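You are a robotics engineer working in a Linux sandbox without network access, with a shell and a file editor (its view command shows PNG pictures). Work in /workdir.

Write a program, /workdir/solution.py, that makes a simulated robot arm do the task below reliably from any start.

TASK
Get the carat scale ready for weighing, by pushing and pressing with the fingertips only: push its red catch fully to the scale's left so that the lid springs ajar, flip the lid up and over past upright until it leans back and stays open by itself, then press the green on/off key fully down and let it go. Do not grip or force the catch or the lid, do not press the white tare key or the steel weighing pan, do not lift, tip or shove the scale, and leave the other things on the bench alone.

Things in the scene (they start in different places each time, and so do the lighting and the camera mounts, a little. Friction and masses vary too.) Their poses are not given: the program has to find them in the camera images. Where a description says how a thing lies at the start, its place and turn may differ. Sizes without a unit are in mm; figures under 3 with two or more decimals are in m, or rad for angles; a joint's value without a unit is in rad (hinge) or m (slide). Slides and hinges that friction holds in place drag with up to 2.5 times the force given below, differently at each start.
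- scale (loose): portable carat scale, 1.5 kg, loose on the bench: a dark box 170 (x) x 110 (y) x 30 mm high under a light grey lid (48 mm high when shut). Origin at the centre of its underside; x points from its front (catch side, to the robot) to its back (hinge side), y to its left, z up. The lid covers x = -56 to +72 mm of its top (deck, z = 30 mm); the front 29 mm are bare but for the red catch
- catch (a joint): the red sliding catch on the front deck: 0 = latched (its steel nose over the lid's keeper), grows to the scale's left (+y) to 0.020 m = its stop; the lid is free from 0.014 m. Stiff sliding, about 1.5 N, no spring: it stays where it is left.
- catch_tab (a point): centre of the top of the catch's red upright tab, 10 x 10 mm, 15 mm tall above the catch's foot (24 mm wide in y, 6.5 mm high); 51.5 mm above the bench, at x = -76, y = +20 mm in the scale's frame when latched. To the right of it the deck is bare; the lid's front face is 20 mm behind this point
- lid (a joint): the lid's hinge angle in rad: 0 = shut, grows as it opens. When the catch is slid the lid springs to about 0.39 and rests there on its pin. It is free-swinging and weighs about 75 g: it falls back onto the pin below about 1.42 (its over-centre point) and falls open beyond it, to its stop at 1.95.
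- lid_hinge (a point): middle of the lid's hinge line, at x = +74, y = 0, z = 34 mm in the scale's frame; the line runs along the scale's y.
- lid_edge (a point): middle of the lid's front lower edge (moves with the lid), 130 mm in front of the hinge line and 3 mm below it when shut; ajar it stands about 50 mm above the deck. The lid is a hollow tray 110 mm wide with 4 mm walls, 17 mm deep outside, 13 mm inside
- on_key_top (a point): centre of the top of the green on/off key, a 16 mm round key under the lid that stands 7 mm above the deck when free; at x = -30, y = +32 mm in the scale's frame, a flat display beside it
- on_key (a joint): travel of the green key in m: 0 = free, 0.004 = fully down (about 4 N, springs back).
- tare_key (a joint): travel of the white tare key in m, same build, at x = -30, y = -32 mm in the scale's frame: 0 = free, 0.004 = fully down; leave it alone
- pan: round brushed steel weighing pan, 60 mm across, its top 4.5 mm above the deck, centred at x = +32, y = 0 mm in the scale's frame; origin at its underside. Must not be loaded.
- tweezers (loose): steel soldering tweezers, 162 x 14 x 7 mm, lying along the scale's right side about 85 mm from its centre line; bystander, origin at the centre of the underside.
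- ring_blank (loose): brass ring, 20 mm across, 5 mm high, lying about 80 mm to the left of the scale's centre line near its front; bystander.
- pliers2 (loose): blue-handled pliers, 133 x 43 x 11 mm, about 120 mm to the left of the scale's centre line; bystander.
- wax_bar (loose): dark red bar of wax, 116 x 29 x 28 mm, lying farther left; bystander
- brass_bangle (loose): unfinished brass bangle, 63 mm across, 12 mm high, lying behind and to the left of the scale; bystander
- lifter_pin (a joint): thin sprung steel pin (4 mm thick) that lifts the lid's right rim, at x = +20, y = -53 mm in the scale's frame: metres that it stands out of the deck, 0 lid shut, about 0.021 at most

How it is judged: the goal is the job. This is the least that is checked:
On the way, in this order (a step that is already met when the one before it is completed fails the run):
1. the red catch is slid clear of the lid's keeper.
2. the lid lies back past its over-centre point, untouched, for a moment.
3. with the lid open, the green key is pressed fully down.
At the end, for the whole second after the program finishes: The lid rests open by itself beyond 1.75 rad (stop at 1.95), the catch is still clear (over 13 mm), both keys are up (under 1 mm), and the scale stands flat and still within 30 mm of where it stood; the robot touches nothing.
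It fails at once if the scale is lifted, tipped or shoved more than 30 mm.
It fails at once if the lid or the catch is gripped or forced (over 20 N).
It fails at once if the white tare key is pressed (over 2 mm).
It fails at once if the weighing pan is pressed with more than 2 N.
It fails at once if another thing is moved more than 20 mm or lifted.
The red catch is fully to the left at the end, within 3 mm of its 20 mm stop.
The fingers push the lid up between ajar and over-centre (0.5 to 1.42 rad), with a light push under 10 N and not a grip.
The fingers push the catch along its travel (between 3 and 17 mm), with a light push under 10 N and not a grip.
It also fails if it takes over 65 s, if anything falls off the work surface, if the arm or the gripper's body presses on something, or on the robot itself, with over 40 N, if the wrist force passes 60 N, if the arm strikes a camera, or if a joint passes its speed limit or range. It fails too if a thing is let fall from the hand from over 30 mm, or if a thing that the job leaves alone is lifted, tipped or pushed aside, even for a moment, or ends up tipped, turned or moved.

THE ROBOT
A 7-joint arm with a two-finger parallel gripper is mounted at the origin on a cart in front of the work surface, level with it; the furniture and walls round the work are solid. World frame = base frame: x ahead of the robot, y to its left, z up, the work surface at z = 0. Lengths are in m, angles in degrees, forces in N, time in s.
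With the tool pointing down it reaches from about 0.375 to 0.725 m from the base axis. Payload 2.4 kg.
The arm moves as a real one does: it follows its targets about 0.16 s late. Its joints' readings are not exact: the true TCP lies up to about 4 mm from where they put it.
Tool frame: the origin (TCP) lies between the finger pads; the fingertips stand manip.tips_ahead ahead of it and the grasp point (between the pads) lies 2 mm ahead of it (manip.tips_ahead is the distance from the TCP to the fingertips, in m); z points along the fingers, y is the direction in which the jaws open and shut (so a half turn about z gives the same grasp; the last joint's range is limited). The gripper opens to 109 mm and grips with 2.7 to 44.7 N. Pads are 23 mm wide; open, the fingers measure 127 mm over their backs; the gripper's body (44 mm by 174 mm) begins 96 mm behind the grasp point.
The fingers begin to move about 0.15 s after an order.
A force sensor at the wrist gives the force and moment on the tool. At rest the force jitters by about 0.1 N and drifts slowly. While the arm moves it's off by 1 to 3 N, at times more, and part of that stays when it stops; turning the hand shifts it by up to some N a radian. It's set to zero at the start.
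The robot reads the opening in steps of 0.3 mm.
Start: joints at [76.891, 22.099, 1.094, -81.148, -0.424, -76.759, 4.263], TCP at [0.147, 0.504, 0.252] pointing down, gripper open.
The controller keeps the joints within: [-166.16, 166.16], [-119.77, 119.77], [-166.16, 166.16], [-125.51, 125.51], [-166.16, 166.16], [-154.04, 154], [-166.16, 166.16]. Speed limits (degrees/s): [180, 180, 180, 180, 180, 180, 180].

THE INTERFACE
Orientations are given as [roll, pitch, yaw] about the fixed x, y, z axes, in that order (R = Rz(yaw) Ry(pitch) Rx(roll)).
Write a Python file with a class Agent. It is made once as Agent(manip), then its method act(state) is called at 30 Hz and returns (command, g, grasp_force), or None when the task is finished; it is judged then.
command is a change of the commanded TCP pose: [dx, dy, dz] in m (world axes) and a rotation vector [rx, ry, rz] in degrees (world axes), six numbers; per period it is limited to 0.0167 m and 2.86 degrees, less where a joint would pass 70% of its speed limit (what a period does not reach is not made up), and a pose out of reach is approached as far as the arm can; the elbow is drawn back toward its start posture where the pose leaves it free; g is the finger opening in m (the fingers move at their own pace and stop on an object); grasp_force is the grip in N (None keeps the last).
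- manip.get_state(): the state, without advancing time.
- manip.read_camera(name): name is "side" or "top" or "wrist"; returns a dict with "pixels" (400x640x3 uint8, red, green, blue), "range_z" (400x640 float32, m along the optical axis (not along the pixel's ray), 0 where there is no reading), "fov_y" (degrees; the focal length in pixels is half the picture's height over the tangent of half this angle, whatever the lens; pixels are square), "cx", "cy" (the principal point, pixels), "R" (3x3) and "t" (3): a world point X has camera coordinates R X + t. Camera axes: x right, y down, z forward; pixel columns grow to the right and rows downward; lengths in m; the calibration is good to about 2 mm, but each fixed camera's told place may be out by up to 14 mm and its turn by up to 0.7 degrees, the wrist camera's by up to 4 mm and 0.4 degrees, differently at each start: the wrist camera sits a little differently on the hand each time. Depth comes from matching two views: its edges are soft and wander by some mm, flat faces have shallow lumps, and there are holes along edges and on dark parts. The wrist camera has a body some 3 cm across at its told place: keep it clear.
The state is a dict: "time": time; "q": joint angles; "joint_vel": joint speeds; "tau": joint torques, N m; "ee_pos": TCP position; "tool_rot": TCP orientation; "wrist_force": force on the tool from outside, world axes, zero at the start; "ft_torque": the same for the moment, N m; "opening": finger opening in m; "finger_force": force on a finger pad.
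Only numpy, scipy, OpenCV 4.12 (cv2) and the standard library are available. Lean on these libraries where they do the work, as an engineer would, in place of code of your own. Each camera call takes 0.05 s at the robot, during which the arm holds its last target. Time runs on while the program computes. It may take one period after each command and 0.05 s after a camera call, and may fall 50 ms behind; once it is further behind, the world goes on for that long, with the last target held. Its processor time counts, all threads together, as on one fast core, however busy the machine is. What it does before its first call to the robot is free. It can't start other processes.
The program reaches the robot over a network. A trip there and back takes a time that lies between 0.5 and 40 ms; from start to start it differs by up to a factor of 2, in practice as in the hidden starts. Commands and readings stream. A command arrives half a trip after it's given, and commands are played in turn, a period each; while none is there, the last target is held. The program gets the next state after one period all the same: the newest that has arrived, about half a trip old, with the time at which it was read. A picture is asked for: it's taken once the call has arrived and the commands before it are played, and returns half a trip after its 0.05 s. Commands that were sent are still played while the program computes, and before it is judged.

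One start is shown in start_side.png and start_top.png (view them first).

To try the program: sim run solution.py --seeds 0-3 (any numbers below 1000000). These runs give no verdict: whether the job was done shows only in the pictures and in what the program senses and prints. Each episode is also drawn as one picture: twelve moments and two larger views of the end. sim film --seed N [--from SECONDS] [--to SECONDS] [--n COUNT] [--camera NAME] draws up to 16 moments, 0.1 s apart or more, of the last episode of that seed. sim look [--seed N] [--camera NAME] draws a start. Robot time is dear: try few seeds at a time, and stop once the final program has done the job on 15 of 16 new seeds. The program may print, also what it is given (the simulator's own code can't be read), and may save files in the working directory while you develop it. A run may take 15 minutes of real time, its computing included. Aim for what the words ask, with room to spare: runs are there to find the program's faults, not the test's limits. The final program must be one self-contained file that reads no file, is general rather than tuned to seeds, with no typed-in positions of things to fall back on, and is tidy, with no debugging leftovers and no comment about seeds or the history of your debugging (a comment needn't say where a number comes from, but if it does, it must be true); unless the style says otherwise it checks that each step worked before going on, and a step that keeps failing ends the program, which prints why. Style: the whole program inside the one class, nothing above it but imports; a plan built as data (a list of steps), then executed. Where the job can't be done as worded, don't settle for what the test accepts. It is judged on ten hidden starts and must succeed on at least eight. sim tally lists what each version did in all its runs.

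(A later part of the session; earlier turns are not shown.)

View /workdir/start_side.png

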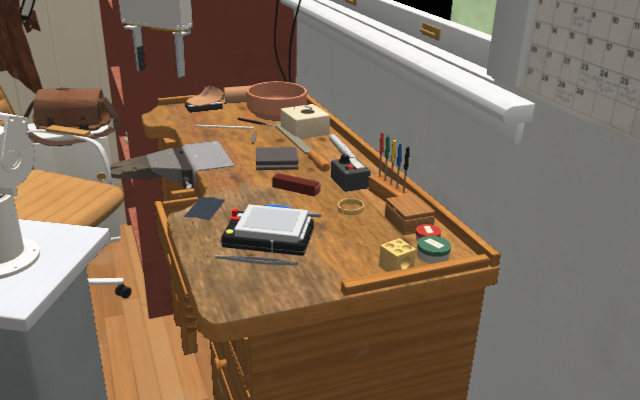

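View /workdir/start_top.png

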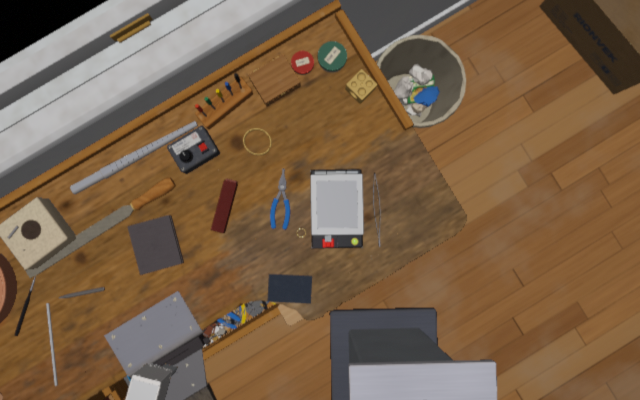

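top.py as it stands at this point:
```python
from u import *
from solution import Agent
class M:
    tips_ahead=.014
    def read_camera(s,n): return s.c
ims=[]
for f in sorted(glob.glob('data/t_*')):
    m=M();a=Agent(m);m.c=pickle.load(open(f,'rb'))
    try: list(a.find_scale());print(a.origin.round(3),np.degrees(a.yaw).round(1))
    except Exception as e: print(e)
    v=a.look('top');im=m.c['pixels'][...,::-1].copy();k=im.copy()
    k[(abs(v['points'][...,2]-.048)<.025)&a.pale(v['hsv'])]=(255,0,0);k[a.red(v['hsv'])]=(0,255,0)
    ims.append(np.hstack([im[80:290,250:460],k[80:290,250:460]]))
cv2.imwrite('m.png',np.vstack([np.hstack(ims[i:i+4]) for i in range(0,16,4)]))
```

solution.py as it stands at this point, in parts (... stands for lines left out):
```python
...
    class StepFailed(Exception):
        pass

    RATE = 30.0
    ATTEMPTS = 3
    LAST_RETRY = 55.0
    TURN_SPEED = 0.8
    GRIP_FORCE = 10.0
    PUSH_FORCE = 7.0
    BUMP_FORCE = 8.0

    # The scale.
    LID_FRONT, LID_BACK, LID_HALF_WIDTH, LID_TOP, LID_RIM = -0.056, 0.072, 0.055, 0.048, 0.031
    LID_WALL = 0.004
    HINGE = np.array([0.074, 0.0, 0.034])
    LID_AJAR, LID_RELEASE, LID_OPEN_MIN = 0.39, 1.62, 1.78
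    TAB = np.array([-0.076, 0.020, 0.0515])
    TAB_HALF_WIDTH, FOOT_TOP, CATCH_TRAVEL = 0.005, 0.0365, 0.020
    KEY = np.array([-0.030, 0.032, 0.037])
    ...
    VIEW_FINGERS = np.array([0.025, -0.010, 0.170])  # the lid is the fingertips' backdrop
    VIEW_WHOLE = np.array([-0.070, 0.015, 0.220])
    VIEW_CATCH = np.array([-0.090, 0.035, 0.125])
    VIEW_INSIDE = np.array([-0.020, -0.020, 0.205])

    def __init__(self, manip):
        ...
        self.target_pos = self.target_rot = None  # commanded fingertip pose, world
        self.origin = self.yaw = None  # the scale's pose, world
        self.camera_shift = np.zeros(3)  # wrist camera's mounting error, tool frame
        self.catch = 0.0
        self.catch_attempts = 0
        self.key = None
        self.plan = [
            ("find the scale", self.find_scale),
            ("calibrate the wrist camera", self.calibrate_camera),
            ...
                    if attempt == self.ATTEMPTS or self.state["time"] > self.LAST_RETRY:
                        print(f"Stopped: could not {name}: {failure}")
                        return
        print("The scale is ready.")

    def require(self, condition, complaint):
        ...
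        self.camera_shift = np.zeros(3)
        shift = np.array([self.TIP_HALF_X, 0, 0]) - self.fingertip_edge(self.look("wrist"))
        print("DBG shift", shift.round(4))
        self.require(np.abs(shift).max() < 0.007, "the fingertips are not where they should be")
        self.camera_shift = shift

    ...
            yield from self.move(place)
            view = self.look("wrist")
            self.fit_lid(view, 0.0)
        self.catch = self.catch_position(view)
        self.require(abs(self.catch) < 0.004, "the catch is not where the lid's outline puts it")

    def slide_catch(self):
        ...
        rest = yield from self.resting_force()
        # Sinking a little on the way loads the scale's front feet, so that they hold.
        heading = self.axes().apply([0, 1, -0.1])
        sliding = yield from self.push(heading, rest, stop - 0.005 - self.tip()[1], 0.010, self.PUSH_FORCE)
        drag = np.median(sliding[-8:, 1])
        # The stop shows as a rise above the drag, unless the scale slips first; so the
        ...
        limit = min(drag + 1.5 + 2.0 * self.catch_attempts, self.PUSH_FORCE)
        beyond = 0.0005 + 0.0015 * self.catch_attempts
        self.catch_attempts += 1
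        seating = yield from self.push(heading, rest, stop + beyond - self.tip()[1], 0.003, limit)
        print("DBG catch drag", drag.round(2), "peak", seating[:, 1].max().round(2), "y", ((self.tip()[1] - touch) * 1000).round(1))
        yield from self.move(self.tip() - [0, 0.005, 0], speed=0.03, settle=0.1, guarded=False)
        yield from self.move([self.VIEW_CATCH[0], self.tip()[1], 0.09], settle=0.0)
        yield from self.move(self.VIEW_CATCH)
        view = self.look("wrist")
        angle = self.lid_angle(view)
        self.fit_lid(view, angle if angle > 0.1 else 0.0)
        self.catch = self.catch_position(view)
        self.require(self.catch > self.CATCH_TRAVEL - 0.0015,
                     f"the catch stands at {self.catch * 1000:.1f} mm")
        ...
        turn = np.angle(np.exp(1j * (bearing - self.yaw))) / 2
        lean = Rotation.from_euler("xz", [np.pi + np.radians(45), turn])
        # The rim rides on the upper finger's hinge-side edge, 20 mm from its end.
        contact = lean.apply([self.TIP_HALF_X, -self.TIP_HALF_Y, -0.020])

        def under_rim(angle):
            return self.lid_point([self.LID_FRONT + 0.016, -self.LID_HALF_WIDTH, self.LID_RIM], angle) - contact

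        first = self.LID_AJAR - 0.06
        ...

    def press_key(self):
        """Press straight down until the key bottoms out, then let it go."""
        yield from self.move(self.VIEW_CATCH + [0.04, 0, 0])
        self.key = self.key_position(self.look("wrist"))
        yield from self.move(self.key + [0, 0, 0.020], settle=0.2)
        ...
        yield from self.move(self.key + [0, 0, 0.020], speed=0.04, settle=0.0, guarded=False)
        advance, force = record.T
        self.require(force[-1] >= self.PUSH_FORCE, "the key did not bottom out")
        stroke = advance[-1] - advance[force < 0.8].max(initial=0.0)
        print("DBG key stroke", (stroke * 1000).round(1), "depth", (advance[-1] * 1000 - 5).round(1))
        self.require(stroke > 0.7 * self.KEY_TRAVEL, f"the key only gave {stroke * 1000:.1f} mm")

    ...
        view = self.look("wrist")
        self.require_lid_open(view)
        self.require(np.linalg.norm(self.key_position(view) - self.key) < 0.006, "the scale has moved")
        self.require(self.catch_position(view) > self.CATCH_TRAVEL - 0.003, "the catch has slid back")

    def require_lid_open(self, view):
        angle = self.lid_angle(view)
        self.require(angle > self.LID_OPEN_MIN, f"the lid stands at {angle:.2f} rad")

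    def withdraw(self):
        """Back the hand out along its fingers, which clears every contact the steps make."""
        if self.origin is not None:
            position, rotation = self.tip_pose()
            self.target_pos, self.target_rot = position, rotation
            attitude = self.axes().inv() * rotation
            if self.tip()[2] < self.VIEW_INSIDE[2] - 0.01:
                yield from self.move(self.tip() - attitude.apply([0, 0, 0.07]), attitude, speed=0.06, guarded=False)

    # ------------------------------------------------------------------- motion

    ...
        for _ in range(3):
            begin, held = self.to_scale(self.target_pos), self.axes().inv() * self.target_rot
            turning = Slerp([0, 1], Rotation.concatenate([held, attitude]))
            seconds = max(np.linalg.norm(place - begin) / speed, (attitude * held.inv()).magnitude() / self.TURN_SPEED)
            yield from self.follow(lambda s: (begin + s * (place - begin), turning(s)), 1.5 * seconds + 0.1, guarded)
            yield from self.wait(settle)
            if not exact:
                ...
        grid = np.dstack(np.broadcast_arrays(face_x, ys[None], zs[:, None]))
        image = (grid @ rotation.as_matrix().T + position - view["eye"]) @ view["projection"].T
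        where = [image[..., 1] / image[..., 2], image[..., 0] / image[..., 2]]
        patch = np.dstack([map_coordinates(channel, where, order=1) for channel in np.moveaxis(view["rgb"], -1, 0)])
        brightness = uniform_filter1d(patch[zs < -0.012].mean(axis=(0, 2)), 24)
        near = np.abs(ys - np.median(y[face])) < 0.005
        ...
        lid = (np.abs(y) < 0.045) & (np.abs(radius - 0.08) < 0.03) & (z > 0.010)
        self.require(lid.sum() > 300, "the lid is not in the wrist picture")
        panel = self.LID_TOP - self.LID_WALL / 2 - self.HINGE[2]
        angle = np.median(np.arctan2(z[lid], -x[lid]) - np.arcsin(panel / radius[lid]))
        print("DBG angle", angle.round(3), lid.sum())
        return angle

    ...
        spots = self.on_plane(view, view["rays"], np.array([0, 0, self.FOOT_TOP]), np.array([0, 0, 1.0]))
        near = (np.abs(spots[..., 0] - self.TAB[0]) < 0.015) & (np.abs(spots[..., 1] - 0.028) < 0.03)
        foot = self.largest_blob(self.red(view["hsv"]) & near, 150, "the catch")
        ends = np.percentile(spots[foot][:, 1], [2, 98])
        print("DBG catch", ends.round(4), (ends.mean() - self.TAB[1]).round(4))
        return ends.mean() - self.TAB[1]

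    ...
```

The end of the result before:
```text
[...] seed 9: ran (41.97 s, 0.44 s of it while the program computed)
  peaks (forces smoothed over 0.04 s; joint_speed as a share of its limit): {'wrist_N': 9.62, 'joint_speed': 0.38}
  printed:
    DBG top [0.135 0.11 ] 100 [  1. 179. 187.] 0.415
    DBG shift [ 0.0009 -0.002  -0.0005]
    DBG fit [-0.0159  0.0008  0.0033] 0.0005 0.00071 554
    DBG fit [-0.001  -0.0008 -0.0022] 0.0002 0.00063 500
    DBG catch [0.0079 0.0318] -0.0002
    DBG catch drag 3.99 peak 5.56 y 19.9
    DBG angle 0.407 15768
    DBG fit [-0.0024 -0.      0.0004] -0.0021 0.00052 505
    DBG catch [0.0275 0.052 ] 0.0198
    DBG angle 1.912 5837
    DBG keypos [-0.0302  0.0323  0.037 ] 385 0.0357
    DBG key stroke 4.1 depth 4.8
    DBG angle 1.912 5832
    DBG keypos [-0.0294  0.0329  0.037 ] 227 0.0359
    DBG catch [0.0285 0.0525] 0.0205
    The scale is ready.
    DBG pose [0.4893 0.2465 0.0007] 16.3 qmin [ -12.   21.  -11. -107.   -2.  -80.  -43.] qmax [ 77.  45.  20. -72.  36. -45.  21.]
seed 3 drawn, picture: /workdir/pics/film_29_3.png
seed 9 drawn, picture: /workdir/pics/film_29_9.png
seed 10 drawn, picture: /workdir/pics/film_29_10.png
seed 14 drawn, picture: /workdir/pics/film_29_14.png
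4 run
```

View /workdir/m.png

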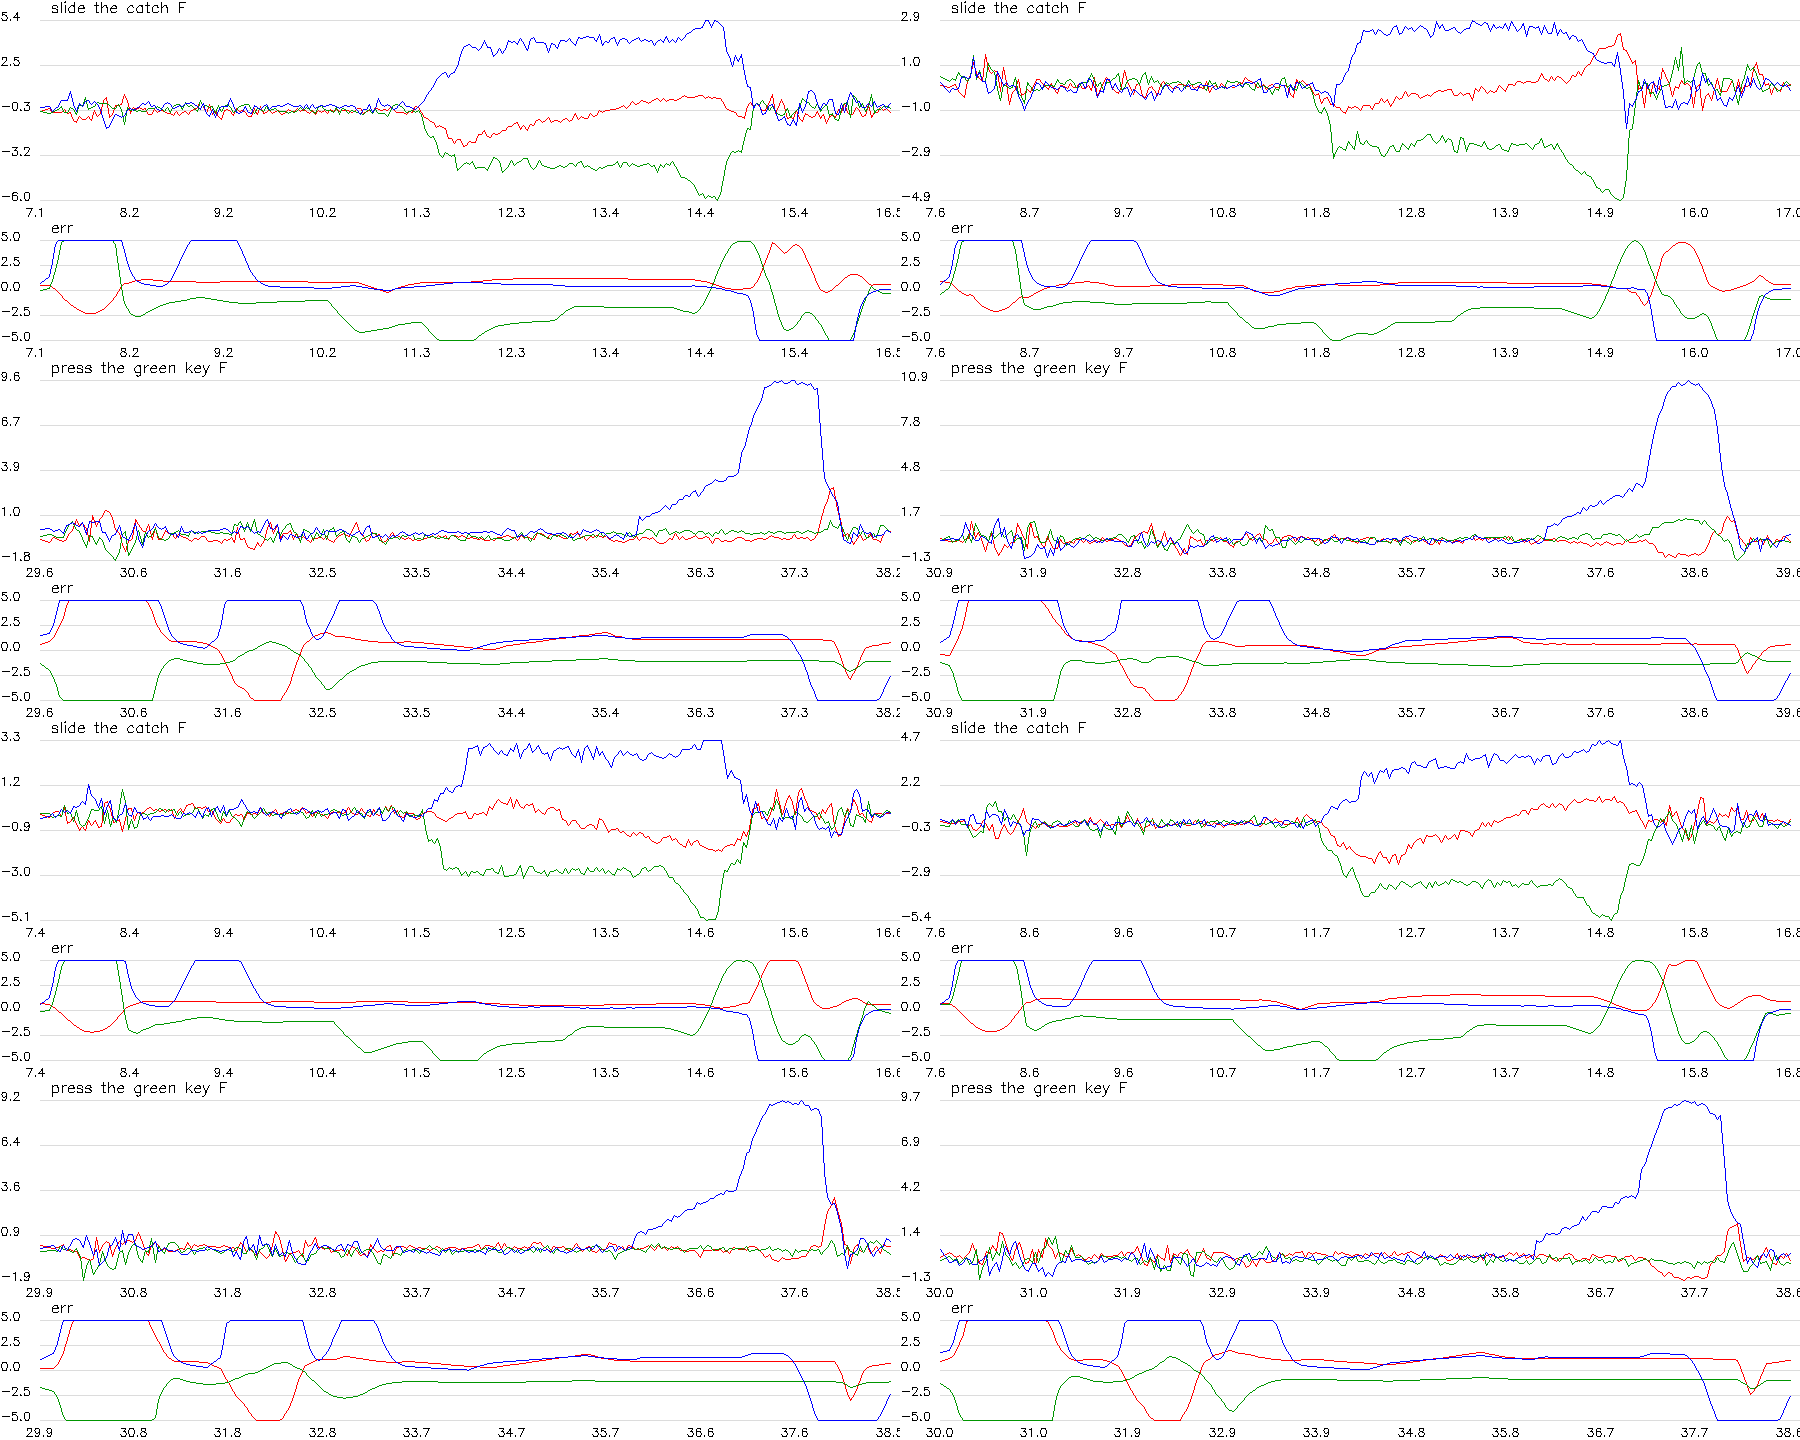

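```bash
cd /workdir; python - <<'E'
s=open('solution.py').read()
s=''.join(l for l in s.splitlines(True) if 'DBG' not in l)
def rep(a,b):
    global s
    assert a in s,a
    s=s.replace(a,b)
rep('seating = yield from self.push','yield from self.push')
rep('np.abs(shift).max() < 0.007','np.abs(shift).max() < 0.009')
rep('''        if self.origin is not None:
            position, rotation = self.tip_pose()
            self.target_pos, self.target_rot = position, rotation
            attitude = self.axes().inv() * rotation
            if self.tip()[2] < self.VIEW_INSIDE[2] - 0.01:
                yield from self.move(self.tip() - attitude.apply([0, 0, 0.07]), attitude, speed=0.06, guarded=False)
''','''        if self.origin is not None and self.tip()[2] < self.VIEW_INSIDE[2] - 0.01:
            attitude = self.axes().inv() * self.target_rot
            back = self.tip() - attitude.apply([0, 0, 0.07])
            yield from self.move(back, attitude, speed=0.08, settle=0.1, guarded=False)
''')
rep('''        print("The scale is ready.")''','''        print(f"The scale is ready: catch at {self.catch * 1000:.1f} mm, lid at {self.lid:.2f} rad, "
              f"green key pressed {self.key_stroke * 1000:.1f} mm and let go.")''')
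rep('''        self.catch = 0.0
        self.catch_attempts = 0
        self.key = None
''','''        self.catch = self.lid = self.key = self.key_stroke = None  # as last measured
        self.catch_attempts = 0
''')
rep('''        stroke = advance[-1] - advance[force < 0.8].max(initial=0.0)
        self.require(stroke > 0.7 * self.KEY_TRAVEL, f"the key only gave {stroke * 1000:.1f} mm")''','''        self.key_stroke = advance[-1] - advance[force < 0.8].max(initial=0.0)
        self.require(self.key_stroke > 0.7 * self.KEY_TRAVEL,
                     f"the key only gave {self.key_stroke * 1000:.1f} mm")''')
rep('''        self.require(self.catch_position(view) > self.CATCH_TRAVEL - 0.003, "the catch has slid back")''','''        self.catch = self.catch_position(view)
        self.require(self.catch > self.CATCH_TRAVEL - 0.003, "the catch has slid back")''')
rep('''        angle = self.lid_angle(view)
        self.require(angle > self.LID_OPEN_MIN, f"the lid stands at {angle:.2f} rad")''','''        self.lid = self.lid_angle(view)
        self.require(self.lid > self.LID_OPEN_MIN, f"the lid stands at {self.lid:.2f} rad")''')
rep('''        angle = np.median(np.arctan2(z[lid], -x[lid]) - np.arcsin(panel / radius[lid]))
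        return angle''','''        return np.median(np.arctan2(z[lid], -x[lid]) - np.arcsin(panel / radius[lid]))''')
rep('''        ends = np.percentile(spots[foot][:, 1], [2, 98])
        return ends.mean() - self.TAB[1]''','''        return np.percentile(spots[foot][:, 1], [2, 98]).mean() - self.TAB[1]''')
rep('''    VIEW_INSIDE =''','''    VIEW_KEY = np.array([-0.050, 0.035, 0.125])
    VIEW_INSIDE =''')
rep('self.VIEW_CATCH + [0.04, 0, 0]','self.VIEW_KEY')
rep('''    RATE = 30.0
    ATTEMPTS = 3
    LAST_RETRY = 55.0
    TURN_SPEED = 0.8
    GRIP_FORCE = 10.0
    PUSH_FORCE = 7.0
    BUMP_FORCE = 8.0
''','''    RATE = 30.0  # Hz
    ATTEMPTS = 3
    LAST_RETRY = 55.0  # s; no new attempt starts later
    TURN_SPEED = 0.8  # rad/s
    GRIP_FORCE = 10.0  # N, holds the fingers shut
    PUSH_FORCE = 7.0  # N, ends a deliberate push
    BUMP_FORCE = 8.0  # N, aborts any other move
''')
rep('''    LID_AJAR, LID_RELEASE, LID_OPEN_MIN = 0.39, 1.62, 1.78
''','''    LID_AJAR, LID_RELEASE, LID_OPEN_MIN = 0.39, 1.62, 1.78  # rad
''')
rep('''            return self.lid_point([self.LID_FRONT + 0.016, -self.LID_HALF_WIDTH, self.LID_RIM], angle) - contact''','''            return self.lid_point(rim, angle) - contact''')
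rep('''        contact = lean.apply(''','''        rim = [self.LID_FRONT + 0.016, -self.LID_HALF_WIDTH, self.LID_RIM]
        contact = lean.apply(''')
rep('''            seconds = max(np.linalg.norm(place - begin) / speed, (attitude * held.inv()).magnitude() / self.TURN_SPEED)
            yield from self.follow(lambda s: (begin + s * (place - begin), turning(s)), 1.5 * seconds + 0.1, guarded)''','''            angle = (attitude * held.inv()).magnitude()
            seconds = 1.5 * max(np.linalg.norm(place - begin) / speed, angle / self.TURN_SPEED) + 0.1
            yield from self.follow(lambda s: (begin + s * (place - begin), turning(s)), seconds, guarded)''')
rep('''        patch = np.dstack([map_coordinates(channel, where, order=1) for channel in np.moveaxis(view["rgb"], -1, 0)])''','''        patch = np.dstack([map_coordinates(view["rgb"][..., c], where, order=1) for c in range(3)])''')
open('solution.py','w').write(s)
E
cat solution.py; python top.py | head -3; sim run solution.py --seeds 100-103
```

```text
import cv2
import numpy as np
from scipy.ndimage import gaussian_filter1d, map_coordinates, uniform_filter1d
from scipy.optimize import least_squares
from scipy.spatial.transform import Rotation, Slerp


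class Agent:
    """Gets the carat scale ready: slide the catch, flip the lid, press the green key.

    The fingers stay shut and serve as one blunt tip. Positions are in metres in the
    scale's frame (x to its hinge, y to its left, z up) unless called world or tool.
    Each step is a generator that yields one command per period, checks its own
    result and raises StepFailed if that is not as it should be.
    """

    class StepFailed(Exception):
        pass

    RATE = 30.0  # Hz
    ATTEMPTS = 3
    LAST_RETRY = 55.0  # s; no new attempt starts later
    TURN_SPEED = 0.8  # rad/s
    GRIP_FORCE = 10.0  # N, holds the fingers shut
    PUSH_FORCE = 7.0  # N, ends a deliberate push
    BUMP_FORCE = 8.0  # N, aborts any other move

    # The scale.
    LID_FRONT, LID_BACK, LID_HALF_WIDTH, LID_TOP, LID_RIM = -0.056, 0.072, 0.055, 0.048, 0.031
    LID_WALL = 0.004
    HINGE = np.array([0.074, 0.0, 0.034])
    LID_AJAR, LID_RELEASE, LID_OPEN_MIN = 0.39, 1.62, 1.78  # rad
    TAB = np.array([-0.076, 0.020, 0.0515])
    TAB_HALF_WIDTH, FOOT_TOP, CATCH_TRAVEL = 0.005, 0.0365, 0.020
    KEY = np.array([-0.030, 0.032, 0.037])
    KEY_TRAVEL = 0.004

    # Half sizes of the shut fingertips along the tool's x and y.
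    TIP_HALF_X, TIP_HALF_Y = 0.0115, 0.0093

    # Fingertip places from which the wrist camera looks.
    VIEW_FINGERS = np.array([0.025, -0.010, 0.170])  # the lid is the fingertips' backdrop
    VIEW_WHOLE = np.array([-0.070, 0.015, 0.220])
    VIEW_CATCH = np.array([-0.090, 0.035, 0.125])
    VIEW_KEY = np.array([-0.050, 0.035, 0.125])
    VIEW_INSIDE = np.array([-0.020, -0.020, 0.205])

    def __init__(self, manip):
        self.manip = manip
        self.state = None
        self.target_pos = self.target_rot = None  # commanded fingertip pose, world
        self.origin = self.yaw = None  # the scale's pose, world
        self.camera_shift = np.zeros(3)  # wrist camera's mounting error, tool frame
        self.catch = self.lid = self.key = self.key_stroke = None  # as last measured
        self.catch_attempts = 0
        self.plan = [
            ("find the scale", self.find_scale),
            ("calibrate the wrist camera", self.calibrate_camera),
            ("measure the scale", self.measure_scale),
            ("slide the catch", self.slide_catch),
            ("flip the lid", self.flip_lid),
            ("press the green key", self.press_key),
            ("check the result", self.check_result),
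        ]
        self.commands = self.execute()

    # ---------------------------------------------------------------- execution

    def act(self, state):
        self.state = state
        if self.target_pos is None:
            self.target_pos, self.target_rot = self.tip_pose()
        command = next(self.commands, None)
        return None if command is None else (command, 0.0, self.GRIP_FORCE)

    def execute(self):
        for name, step in self.plan:
            for attempt in range(1, self.ATTEMPTS + 1):
                try:
                    yield from step()
                    break
                except self.StepFailed as failure:
                    print(f"{name}, attempt {attempt}: {failure}")
                    yield from self.withdraw()
                    if attempt == self.ATTEMPTS or self.state["time"] > self.LAST_RETRY:
                        print(f"Stopped: could not {name}: {failure}")
                        return
        print(f"The scale is ready: catch at {self.catch * 1000:.1f} mm, lid at {self.lid:.2f} rad, "
              f"green key pressed {self.key_stroke * 1000:.1f} mm and let go.")

    def require(self, condition, complaint):
        if not condition:
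            raise self.StepFailed(complaint)

    # -------------------------------------------------------------------- steps

    def find_scale(self):
        """Rough pose from the top camera: a pale, lid-sized plateau with the catch at one end."""
        yield from self.wait(0.1)
        view = self.look("top")
        points, value = view["points"], view["hsv"][..., 2]
        pale, red = self.pale(view["hsv"]), self.red(view["hsv"])
        plateau = self.opened(pale & (np.abs(points[..., 2] - self.LID_TOP) < 0.025), 3)
        count, labels, stats, _ = cv2.connectedComponentsWithStats(plateau.astype(np.uint8))
        lid_size = [2 * self.LID_HALF_WIDTH, self.LID_BACK - self.LID_FRONT]
        lid_middle = (self.LID_BACK + self.LID_FRONT) / 2
        candidates = []
        for label in np.flatnonzero(stats[1:, cv2.CC_STAT_AREA] > 800) + 1:
            # Glare can make the deck pale too, but it stays darker than the lid.
            blob = labels == label
            bright = value > 0.75 * np.median(value[blob])
            lid = self.opened(self.grown(blob, 9) & pale & bright, 11)
            if not lid.any():
                continue
            drop = np.median(points[blob][:, 2]) - view["eye"][2]
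            spots = (view["eye"] + view["rays"] * drop / view["rays"][..., 2:])[..., :2]
            centre, size, angle = cv2.minAreaRect(spots[lid].astype(np.float32))
            misfit = np.abs(np.sort(size) - lid_size).max()
            if misfit > 0.018:
                continue
            for yaw in np.radians(angle + 90 * np.arange(4)):
                turn = Rotation.from_euler("z", yaw)
                origin = np.r_[centre, 0] - turn.apply([lid_middle, 0, 0])
                tab, deck = origin + turn.apply([self.TAB, self.TAB * [1, -0.5, 1]])
                at_tab = np.linalg.norm(spots - tab[:2], axis=-1) < 0.018
                at_deck = np.linalg.norm(spots - deck[:2], axis=-1) < 0.008
                if red[at_tab].sum() >= 15 and np.mean(~bright[at_deck] & ~red[at_deck]) > 0.5:
                    candidates.append((misfit, yaw, origin))
        self.require(candidates, "no pale lid with a red catch in the top picture")
        _, self.yaw, self.origin = min(candidates, key=lambda candidate: candidate[0])

    def calibrate_camera(self):
        """Shift the wrist camera's told place so that it sees the fingertips where they are."""
        yield from self.move(self.VIEW_FINGERS, speed=0.28)
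        self.require(self.state["opening"] < 0.002, "the fingers did not shut")
        self.camera_shift = np.zeros(3)
        shift = np.array([self.TIP_HALF_X, 0, 0]) - self.fingertip_edge(self.look("wrist"))
        self.require(np.abs(shift).max() < 0.009, "the fingertips are not where they should be")
        self.camera_shift = shift

    def measure_scale(self):
        """Fit the shut lid from high up, then again from close by, and find the catch."""
        for place in (self.VIEW_WHOLE, self.VIEW_CATCH):
            yield from self.move(place)
            view = self.look("wrist")
            self.fit_lid(view, 0.0)
        self.catch = self.catch_position(view)
        self.require(abs(self.catch) < 0.004, "the catch is not where the lid's outline puts it")

    def slide_catch(self):
        """Push the tab leftwards with the back of one finger until the stop is felt."""
        # Standing a little forward of the tab keeps the fingers clear of the springing lid.
        x, z = self.TAB[0] - 0.004, (self.FOOT_TOP + self.TAB[2]) / 2 + 0.001
        touch = self.TAB[1] - self.TAB_HALF_WIDTH - self.TIP_HALF_Y
        start, stop = touch + self.catch - 0.007, touch + self.CATCH_TRAVEL
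        yield from self.move([x, start, self.TAB[2] + 0.015])
        yield from self.move([x, start, z], speed=0.04, exact=True)
        rest = yield from self.resting_force()
        # Sinking a little on the way loads the scale's front feet, so that they hold.
        heading = self.axes().apply([0, 1, -0.1])
        sliding = yield from self.push(heading, rest, stop - 0.005 - self.tip()[1], 0.010, self.PUSH_FORCE)
        drag = np.median(sliding[-8:, 1])
        # The stop shows as a rise above the drag, unless the scale slips first; so the
        # distance is bounded too. Each new attempt goes a little harder and farther.
        limit = min(drag + 1.5 + 2.0 * self.catch_attempts, self.PUSH_FORCE)
        beyond = 0.0005 + 0.0015 * self.catch_attempts
        self.catch_attempts += 1
        yield from self.push(heading, rest, stop + beyond - self.tip()[1], 0.003, limit)
        yield from self.move(self.tip() - [0, 0.005, 0], speed=0.03, settle=0.1, guarded=False)
        yield from self.move([self.VIEW_CATCH[0], self.tip()[1], 0.09], settle=0.0)
        yield from self.move(self.VIEW_CATCH)
        view = self.look("wrist")
        angle = self.lid_angle(view)
        self.fit_lid(view, angle if angle > 0.1 else 0.0)
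        self.catch = self.catch_position(view)
        self.require(self.catch > self.CATCH_TRAVEL - 0.0015,
                     f"the catch stands at {self.catch * 1000:.1f} mm")
        self.require(angle > self.LID_AJAR - 0.08, f"the lid only rose to {angle:.2f} rad")

    def flip_lid(self):
        """Reach under the lid's right rim with the hand leaning, and carry it over the top.

        Reaching in from the front would fold the elbow beyond its range when the scale
        stands near. The hand is turned halfway towards the arm's own bearing, which
        keeps the wrist at an easy distance from the base.
        """
        bearing = np.arctan2(self.origin[1], self.origin[0])
        turn = np.angle(np.exp(1j * (bearing - self.yaw))) / 2
        lean = Rotation.from_euler("xz", [np.pi + np.radians(45), turn])
        # The rim rides on the upper finger's hinge-side edge, 20 mm from its end.
        rim = [self.LID_FRONT + 0.016, -self.LID_HALF_WIDTH, self.LID_RIM]
        contact = lean.apply([self.TIP_HALF_X, -self.TIP_HALF_Y, -0.020])

        def under_rim(angle):
            return self.lid_point(rim, angle) - contact

        first = self.LID_AJAR - 0.06
        outside = under_rim(first) - [0, 0.035, 0]
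        yield from self.move([outside[0] - 0.02, outside[1], self.VIEW_CATCH[2]], lean, settle=0.1)
        yield from self.move(outside, lean, exact=True)
        yield from self.move(under_rim(first), lean, speed=0.05, settle=0.1)
        yield from self.follow(lambda s: (under_rim(first + s * (self.LID_RELEASE - first)), lean), 4.5)
        yield from self.wait(1.0)
        clear = under_rim(self.LID_RELEASE) + [-0.06, -0.01, 0.04]
        yield from self.move(clear, lean, settle=0.0)
        yield from self.move(self.VIEW_INSIDE)
        self.require_lid_open(self.look("wrist"))

    def press_key(self):
        """Press straight down until the key bottoms out, then let it go."""
        yield from self.move(self.VIEW_KEY)
        self.key = self.key_position(self.look("wrist"))
        yield from self.move(self.key + [0, 0, 0.020], settle=0.2)
        yield from self.move(self.key + [0, 0, 0.005], speed=0.04, exact=True)
        down = np.array([0, 0, -1.0])
        rest = yield from self.resting_force()
        record = yield from self.push(down, rest, 0.014, 0.004, self.PUSH_FORCE)
        yield from self.wait(0.3)
        yield from self.move(self.key + [0, 0, 0.020], speed=0.04, settle=0.0, guarded=False)
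        advance, force = record.T
        self.require(force[-1] >= self.PUSH_FORCE, "the key did not bottom out")
        self.key_stroke = advance[-1] - advance[force < 0.8].max(initial=0.0)
        self.require(self.key_stroke > 0.7 * self.KEY_TRAVEL,
                     f"the key only gave {self.key_stroke * 1000:.1f} mm")

    def check_result(self):
        """With the hand clear: the lid is open, the catch is left and the scale has stayed put."""
        yield from self.move(self.VIEW_INSIDE)
        view = self.look("wrist")
        self.require_lid_open(view)
        self.require(np.linalg.norm(self.key_position(view) - self.key) < 0.006, "the scale has moved")
        self.catch = self.catch_position(view)
        self.require(self.catch > self.CATCH_TRAVEL - 0.003, "the catch has slid back")

    def require_lid_open(self, view):
        self.lid = self.lid_angle(view)
        self.require(self.lid > self.LID_OPEN_MIN, f"the lid stands at {self.lid:.2f} rad")

    def withdraw(self):
        """Back the hand out along its fingers, which clears every contact the steps make."""
        if self.origin is not None and self.tip()[2] < self.VIEW_INSIDE[2] - 0.01:
            attitude = self.axes().inv() * self.target_rot
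            back = self.tip() - attitude.apply([0, 0, 0.07])
            yield from self.move(back, attitude, speed=0.08, settle=0.1, guarded=False)

    # ------------------------------------------------------------------- motion

    def axes(self):
        return Rotation.from_euler("z", self.yaw)

    def to_scale(self, world):
        return (world - self.origin) @ self.axes().as_matrix()

    def tip_pose(self):
        """Measured fingertip position and tool rotation, world."""
        rotation = Rotation.from_euler("xyz", self.state["tool_rot"], degrees=True)
        return self.state["ee_pos"] + rotation.apply([0, 0, self.manip.tips_ahead]), rotation

    def tip(self):
        return self.to_scale(self.tip_pose()[0])

    def command(self, position, rotation):
        """The TCP increment that takes the commanded fingertip pose to this world pose."""
        ahead = [0, 0, self.manip.tips_ahead]
        shift = position - rotation.apply(ahead) - self.target_pos + self.target_rot.apply(ahead)
        turn = (rotation * self.target_rot.inv()).as_rotvec(degrees=True)
        self.target_pos, self.target_rot = position, rotation
        return np.r_[shift, turn]

    def wait(self, seconds):
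        for _ in range(round(seconds * self.RATE)):
            yield np.zeros(6)

    def follow(self, path, seconds, guarded=True):
        """Ease along path(s) -> (fingertip place, attitude), s from 0 to 1; stop at a bump."""
        before = self.state["wrist_force"]
        for s in np.linspace(0, 1, int(seconds * self.RATE) + 2)[1:]:
            place, attitude = path(s * s * (3 - 2 * s))
            yield self.command(self.origin + self.axes().apply(place), self.axes() * attitude)
            bump = np.linalg.norm(self.state["wrist_force"] - before)
            self.require(not guarded or bump < self.BUMP_FORCE, f"the hand met {bump:.0f} N")

    def move(self, place, attitude=None, speed=0.15, settle=0.5, exact=False, guarded=True):
        """Take the fingertips straight to a place; the hand points down unless told otherwise.

        An exact move waits for the arm to come to rest and makes up what is then missing.
        """
        place = np.asarray(place, float)
        if attitude is None:
            attitude = Rotation.from_euler("x", np.pi)
        for _ in range(3):
            begin, held = self.to_scale(self.target_pos), self.axes().inv() * self.target_rot
            turning = Slerp([0, 1], Rotation.concatenate([held, attitude]))
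            angle = (attitude * held.inv()).magnitude()
            seconds = 1.5 * max(np.linalg.norm(place - begin) / speed, angle / self.TURN_SPEED) + 0.1
            yield from self.follow(lambda s: (begin + s * (place - begin), turning(s)), seconds, guarded)
            yield from self.wait(settle)
            if not exact:
                return
            yield from self.come_to_rest()
            position, rotation = self.tip_pose()
            miss = np.linalg.norm(self.to_scale(position) - place)
            twist = (rotation.inv() * self.target_rot).magnitude()
            if miss < 0.003 and twist < 0.03:
                return
            self.target_pos, self.target_rot = position, rotation
        raise self.StepFailed(f"the arm stops {miss * 1000:.0f} mm short of its goal")

    def come_to_rest(self):
        for _ in range(6):
            before = self.tip()
            yield from self.wait(0.2)
            if np.linalg.norm(self.tip() - before) < 0.0004:
                return

    def resting_force(self):
        readings = []
        for command in self.wait(0.2):
            yield command
            readings.append(self.state["wrist_force"])
        return np.mean(readings, axis=0)

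    def push(self, heading, rest, distance, speed, limit):
        """Creep along a world heading until the tips have gone the distance or meet the force limit.

        Returns one row per period: the fingertips' measured advance and the resistance.
        """
        heading = heading / np.linalg.norm(heading)
        begin, record = self.tip_pose()[0], []
        for _ in range(round((max(distance, 0.0) + 0.006) / speed * self.RATE)):
            yield self.command(self.target_pos + heading * speed / self.RATE, self.target_rot)
            advance = (self.tip_pose()[0] - begin) @ heading
            resistance = (rest - self.state["wrist_force"]) @ heading
            record.append([advance, resistance])
            if advance >= distance or resistance >= limit:
                break
        return np.array(record)

    # --------------------------------------------------------------- perception

    def look(self, name):
        """A picture with its pixels' world rays and points (NaN where there is no depth)."""
        shot = self.manip.read_camera(name)
        depth = shot["range_z"]
        focal = depth.shape[0] / 2 / np.tan(np.radians(shot["fov_y"]) / 2)
        lens = np.array([[focal, 0, shot["cx"]], [0, focal, shot["cy"]], [0, 0, 1]])
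        projection = lens @ shot["R"]
        eye = -shot["R"].T @ shot["t"]
        if name == "wrist":
            eye = eye + self.tip_pose()[1].apply(self.camera_shift)
        rows, columns = np.indices(depth.shape)
        rays = np.dstack([columns, rows, np.ones(depth.shape)]) @ np.linalg.inv(projection).T
        return {
            "rgb": shot["pixels"].astype(float),
            "hsv": cv2.cvtColor(shot["pixels"], cv2.COLOR_RGB2HSV),
            "projection": projection,
            "eye": eye,
            "rays": rays,
            "points": eye + rays * np.where(depth > 0, depth, np.nan)[..., None],
        }

    @staticmethod
    def pale(hsv):
        return (hsv[..., 1] < 60) & (hsv[..., 2] > 90)

    @staticmethod
    def red(hsv):
        return ((hsv[..., 0] < 6) | (hsv[..., 0] > 172)) & (hsv[..., 1] > 90) & (hsv[..., 2] > 80)

    @staticmethod
    def green(hsv):
        return (hsv[..., 0] > 45) & (hsv[..., 0] < 90) & (hsv[..., 1] > 90) & (hsv[..., 2] > 60)

    @staticmethod
    def opened(mask, size):
        disc = cv2.getStructuringElement(cv2.MORPH_ELLIPSE, (size, size))
        return cv2.morphologyEx(mask.astype(np.uint8), cv2.MORPH_OPEN, disc) > 0

    @staticmethod
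    def grown(mask, size):
        return cv2.dilate(mask.astype(np.uint8), np.ones((size, size))) > 0

    def largest_blob(self, mask, least, what):
        count, labels, stats, _ = cv2.connectedComponentsWithStats(mask.astype(np.uint8))
        areas = stats[1:, cv2.CC_STAT_AREA]
        self.require(count > 1 and areas.max() >= least, f"{what} is not in the wrist picture")
        return labels == 1 + areas.argmax()

    def on_plane(self, view, rays, point, normal):
        """Where world rays meet a plane; the plane and the result are in the scale's frame."""
        eye, rays = self.to_scale(view["eye"]), rays @ self.axes().as_matrix()
        return eye + rays * (((point - eye) @ normal) / (rays @ normal))[..., None]

    def lid_point(self, shut, angle):
        """Where a point of the shut lid is once the lid has opened by this angle."""
        return self.HINGE + Rotation.from_euler("y", angle).apply(np.asarray(shut) - self.HINGE)

    def fingertip_edge(self, view):
        """Middle of the fingertips' camera-side edge as seen, in tool axes from the true tips."""
        position, rotation = self.tip_pose()
        x, y, z = np.moveaxis((view["points"] - position) @ rotation.as_matrix(), -1, 0)
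        face = (np.abs(x - self.TIP_HALF_X) < 0.008) & (np.abs(y) < 0.015) & (np.abs(z + 0.025) < 0.015)
        self.require(face.sum() > 200, "the fingers are not in the wrist picture")
        face_x = np.median(x[face])
        # Resample the picture on that face: the dark pads mark its middle, a colour step its end.
        step = 0.00025
        ys, zs = np.arange(-0.018, 0.018, step), np.arange(-0.030, 0.012, step)
        grid = np.dstack(np.broadcast_arrays(face_x, ys[None], zs[:, None]))
        image = (grid @ rotation.as_matrix().T + position - view["eye"]) @ view["projection"].T
        where = [image[..., 1] / image[..., 2], image[..., 0] / image[..., 2]]
        patch = np.dstack([map_coordinates(view["rgb"][..., c], where, order=1) for c in range(3)])
        brightness = uniform_filter1d(patch[zs < -0.012].mean(axis=(0, 2)), 24)
        near = np.abs(ys - np.median(y[face])) < 0.005
        middle = ys[near][brightness[near].argmin()]
        fingers = np.abs(np.abs(ys - middle) - 0.006) < 0.0015
        change = np.linalg.norm(gaussian_filter1d(patch[:, fingers], 3, axis=0, order=1), axis=2).mean(axis=1)
        return np.array([face_x, middle, zs[np.argmax(change * (zs > -0.012))]])

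    def fit_lid(self, view, angle):
        """Refine the scale's pose from the outline of the lid's top, shut or ajar."""
        normal = np.array([np.sin(angle), 0, np.cos(angle)])
        front = self.lid_point([self.LID_FRONT, 0, self.LID_TOP], angle)
        back = self.lid_point([self.LID_BACK, 0, self.LID_TOP], angle)
        points = self.to_scale(view["points"])
        height = (points - front) @ normal
        pale = self.pale(view["hsv"])
        middle = pale & (np.abs(points[..., :2]).max(axis=-1) < 0.035) & (np.abs(height) < 0.015)
        self.require(middle.sum() > 1000, "the lid is not in the wrist picture")
        lift = np.median(height[middle])
        # Depth says which pale region is the lid; its sharp edge comes from the colours.
        level = self.opened(np.abs(height - lift) < 0.004, 3)
        bright = view["hsv"][..., 2] > 0.7 * np.median(view["hsv"][..., 2][middle])
        top = self.largest_blob(pale & bright & self.grown(level, 11), 5000, "the lid")
        contours, _ = cv2.findContours(top.astype(np.uint8), cv2.RETR_EXTERNAL, cv2.CHAIN_APPROX_NONE)
        columns, rows = max(contours, key=len)[:, 0].T
        inside = (rows > 1) & (rows < top.shape[0] - 2) & (columns > 1) & (columns < top.shape[1] - 2)
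        outline = self.on_plane(view, view["rays"][rows[inside], columns[inside]], front + lift * normal, normal)

        def distances(pose):
            x, y, _ = ((outline - [pose[0], pose[1], 0]) @ Rotation.from_euler("z", pose[2]).as_matrix()).T
            return np.max([front[0] - x, x - back[0], np.abs(y) - self.LID_HALF_WIDTH], axis=0)

        pose = least_squares(distances, np.zeros(3), loss="soft_l1", f_scale=0.001).x
        misfit = np.median(np.abs(distances(pose)))
        self.require(misfit < 0.002, "the pale outline is not the lid's")
        # An ajar lid shows its front face too, so only its sides can be trusted.
        shift = [pose[0], pose[1], lift] if angle == 0 else [0, pose[1], 0]
        self.origin = self.origin + self.axes().apply(shift)
        self.yaw += pose[2]

    def lid_angle(self, view):
        """The lid's angle, from the points on its broad panel, outside or inside."""
        x, y, z = np.moveaxis(self.to_scale(view["points"]) - self.HINGE, -1, 0)
        radius = np.hypot(x, z)
        lid = (np.abs(y) < 0.045) & (np.abs(radius - 0.08) < 0.03) & (z > 0.010)
        self.require(lid.sum() > 300, "the lid is not in the wrist picture")
        panel = self.LID_TOP - self.LID_WALL / 2 - self.HINGE[2]
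        return np.median(np.arctan2(z[lid], -x[lid]) - np.arcsin(panel / radius[lid]))

    def catch_position(self, view):
        """The catch's travel, from the two ends of its red foot."""
        spots = self.on_plane(view, view["rays"], np.array([0, 0, self.FOOT_TOP]), np.array([0, 0, 1.0]))
        near = (np.abs(spots[..., 0] - self.TAB[0]) < 0.015) & (np.abs(spots[..., 1] - 0.028) < 0.03)
        foot = self.largest_blob(self.red(view["hsv"]) & near, 150, "the catch")
        return np.percentile(spots[foot][:, 1], [2, 98]).mean() - self.TAB[1]

    def key_position(self, view):
        """The centre of the green key's top."""
        spots = self.on_plane(view, view["rays"], self.KEY, np.array([0, 0, 1.0]))
        near = np.linalg.norm(spots - self.KEY, axis=-1) < 0.016
        key = self.largest_blob(self.green(view["hsv"]) & near, 80, "the green key")
        return spots[key].mean(axis=0)
[0.581 0.194 0.   ] 17.8
[0.542 0.224 0.   ] 26.7
[0.579 0.197 0.   ] 6.7
seed 100: ran (42.94 s, 0.37 s of it while the program computed)
  peaks (forces smoothed over 0.04 s; joint_speed as a share of its limit): {'wrist_N': 9.55, 'joint_speed': 0.32}
  printed:
    The scale is ready: catch at 20.4 mm, lid at 1.91 rad, green key pressed 4.1 mm and let go.
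seed 101: ran (42.23 s, 0.33 s of it while the program computed)
  peaks (forces smoothed over 0.04 s; joint_speed as a share of its limit): {'wrist_N': 9.16, 'joint_speed': 0.42}
  printed:
    The scale is ready: catch at 20.1 mm, lid at 1.90 rad, green key pressed 4.3 mm and let go.
seed 102: ran (43.08 s, 0.38 s of it while the program computed)
  peaks (forces smoothed over 0.04 s; joint_speed as a share of its limit): {'wrist_N': 9.41, 'joint_speed': 0.26}
  printed:
    The scale is ready: catch at 20.2 mm, lid at 1.91 rad, green key pressed 4.2 mm and let go.
seed 103: ran (42.52 s, 0.15 s of it while the program computed)
  peaks (forces smoothed over 0.04 s; joint_speed as a share of its limit): {'wrist_N': 9.46, 'joint_speed': 0.35}
  printed:
    The scale is ready: catch at 21.3 mm, lid at 1.91 rad, green key pressed 4.1 mm and let go.
seed 100 drawn, picture: /workdir/pics/film_33_100.png
seed 101 drawn, picture: /workdir/pics/film_33_101.png
seed 102 drawn, picture: /workdir/pics/film_33_102.png
seed 103 drawn, picture: /workdir/pics/film_33_103.png
4 run
```

View /workdir/pics/film_33_103.png

```bash
cd /workdir; sim run solution.py --seeds 104-109 | grep -v -e printed: -e drawn
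```

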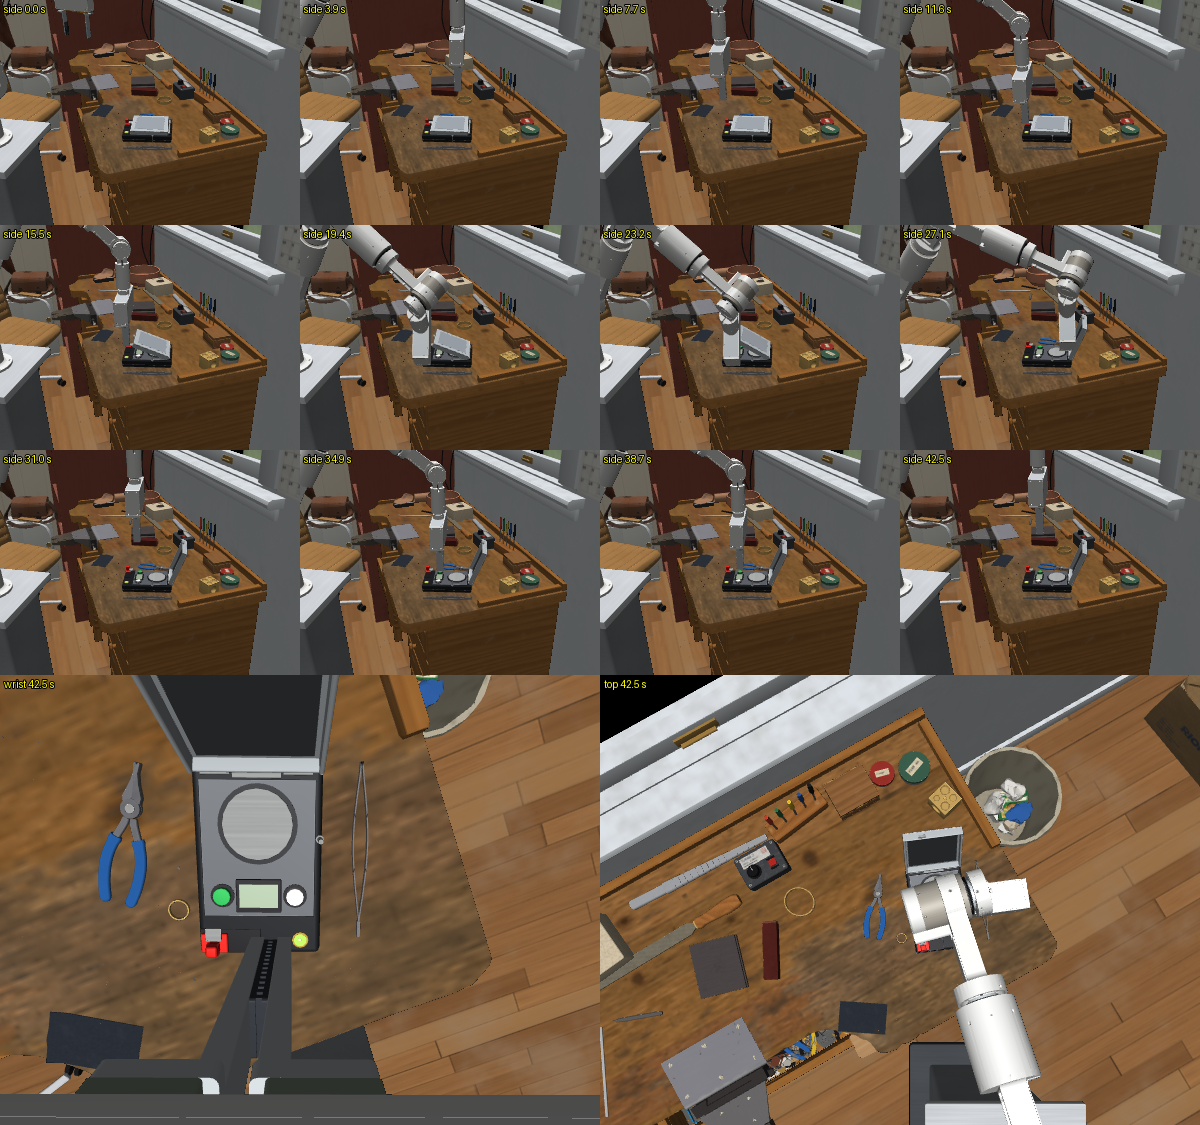

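```text
seed 104: ran (42.13 s, 0.16 s of it while the program computed)
  peaks (forces smoothed over 0.04 s; joint_speed as a share of its limit): {'wrist_N': 9.27, 'joint_speed': 0.46}
    The scale is ready: catch at 20.0 mm, lid at 1.90 rad, green key pressed 4.3 mm and let go.
seed 105: ran (41.98 s, 0.28 s of it while the program computed)
  peaks (forces smoothed over 0.04 s; joint_speed as a share of its limit): {'wrist_N': 9.44, 'joint_speed': 0.43}
    The scale is ready: catch at 20.7 mm, lid at 1.90 rad, green key pressed 4.3 mm and let go.
seed 106: ran (42.96 s, 0.19 s of it while the program computed)
  peaks (forces smoothed over 0.04 s; joint_speed as a share of its limit): {'wrist_N': 9.38, 'joint_speed': 0.52}
    The scale is ready: catch at 21.8 mm, lid at 1.92 rad, green key pressed 4.2 mm and let go.
seed 107: ran (41.71 s, 0.31 s of it while the program computed)
  peaks (forces smoothed over 0.04 s; joint_speed as a share of its limit): {'wrist_N': 9.33, 'joint_speed': 0.29}
    The scale is ready: catch at 20.7 mm, lid at 1.91 rad, green key pressed 4.3 mm and let go.
seed 108: ran (42.08 s, 0.17 s of it while the program computed)
  peaks (forces smoothed over 0.04 s; joint_speed as a share of its limit): {'wrist_N': 9.55, 'joint_speed': 0.44}
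    The scale is ready: catch at 21.7 mm, lid at 1.92 rad, green key pressed 4.3 mm and let go.
seed 109: ran (43.44 s, 0.22 s of it while the program computed)
  peaks (forces smoothed over 0.04 s; joint_speed as a share of its limit): {'wrist_N': 9.54, 'joint_speed': 0.24}
    The scale is ready: catch at 20.4 mm, lid at 1.91 rad, green key pressed 4.2 mm and let go.
6 run
```

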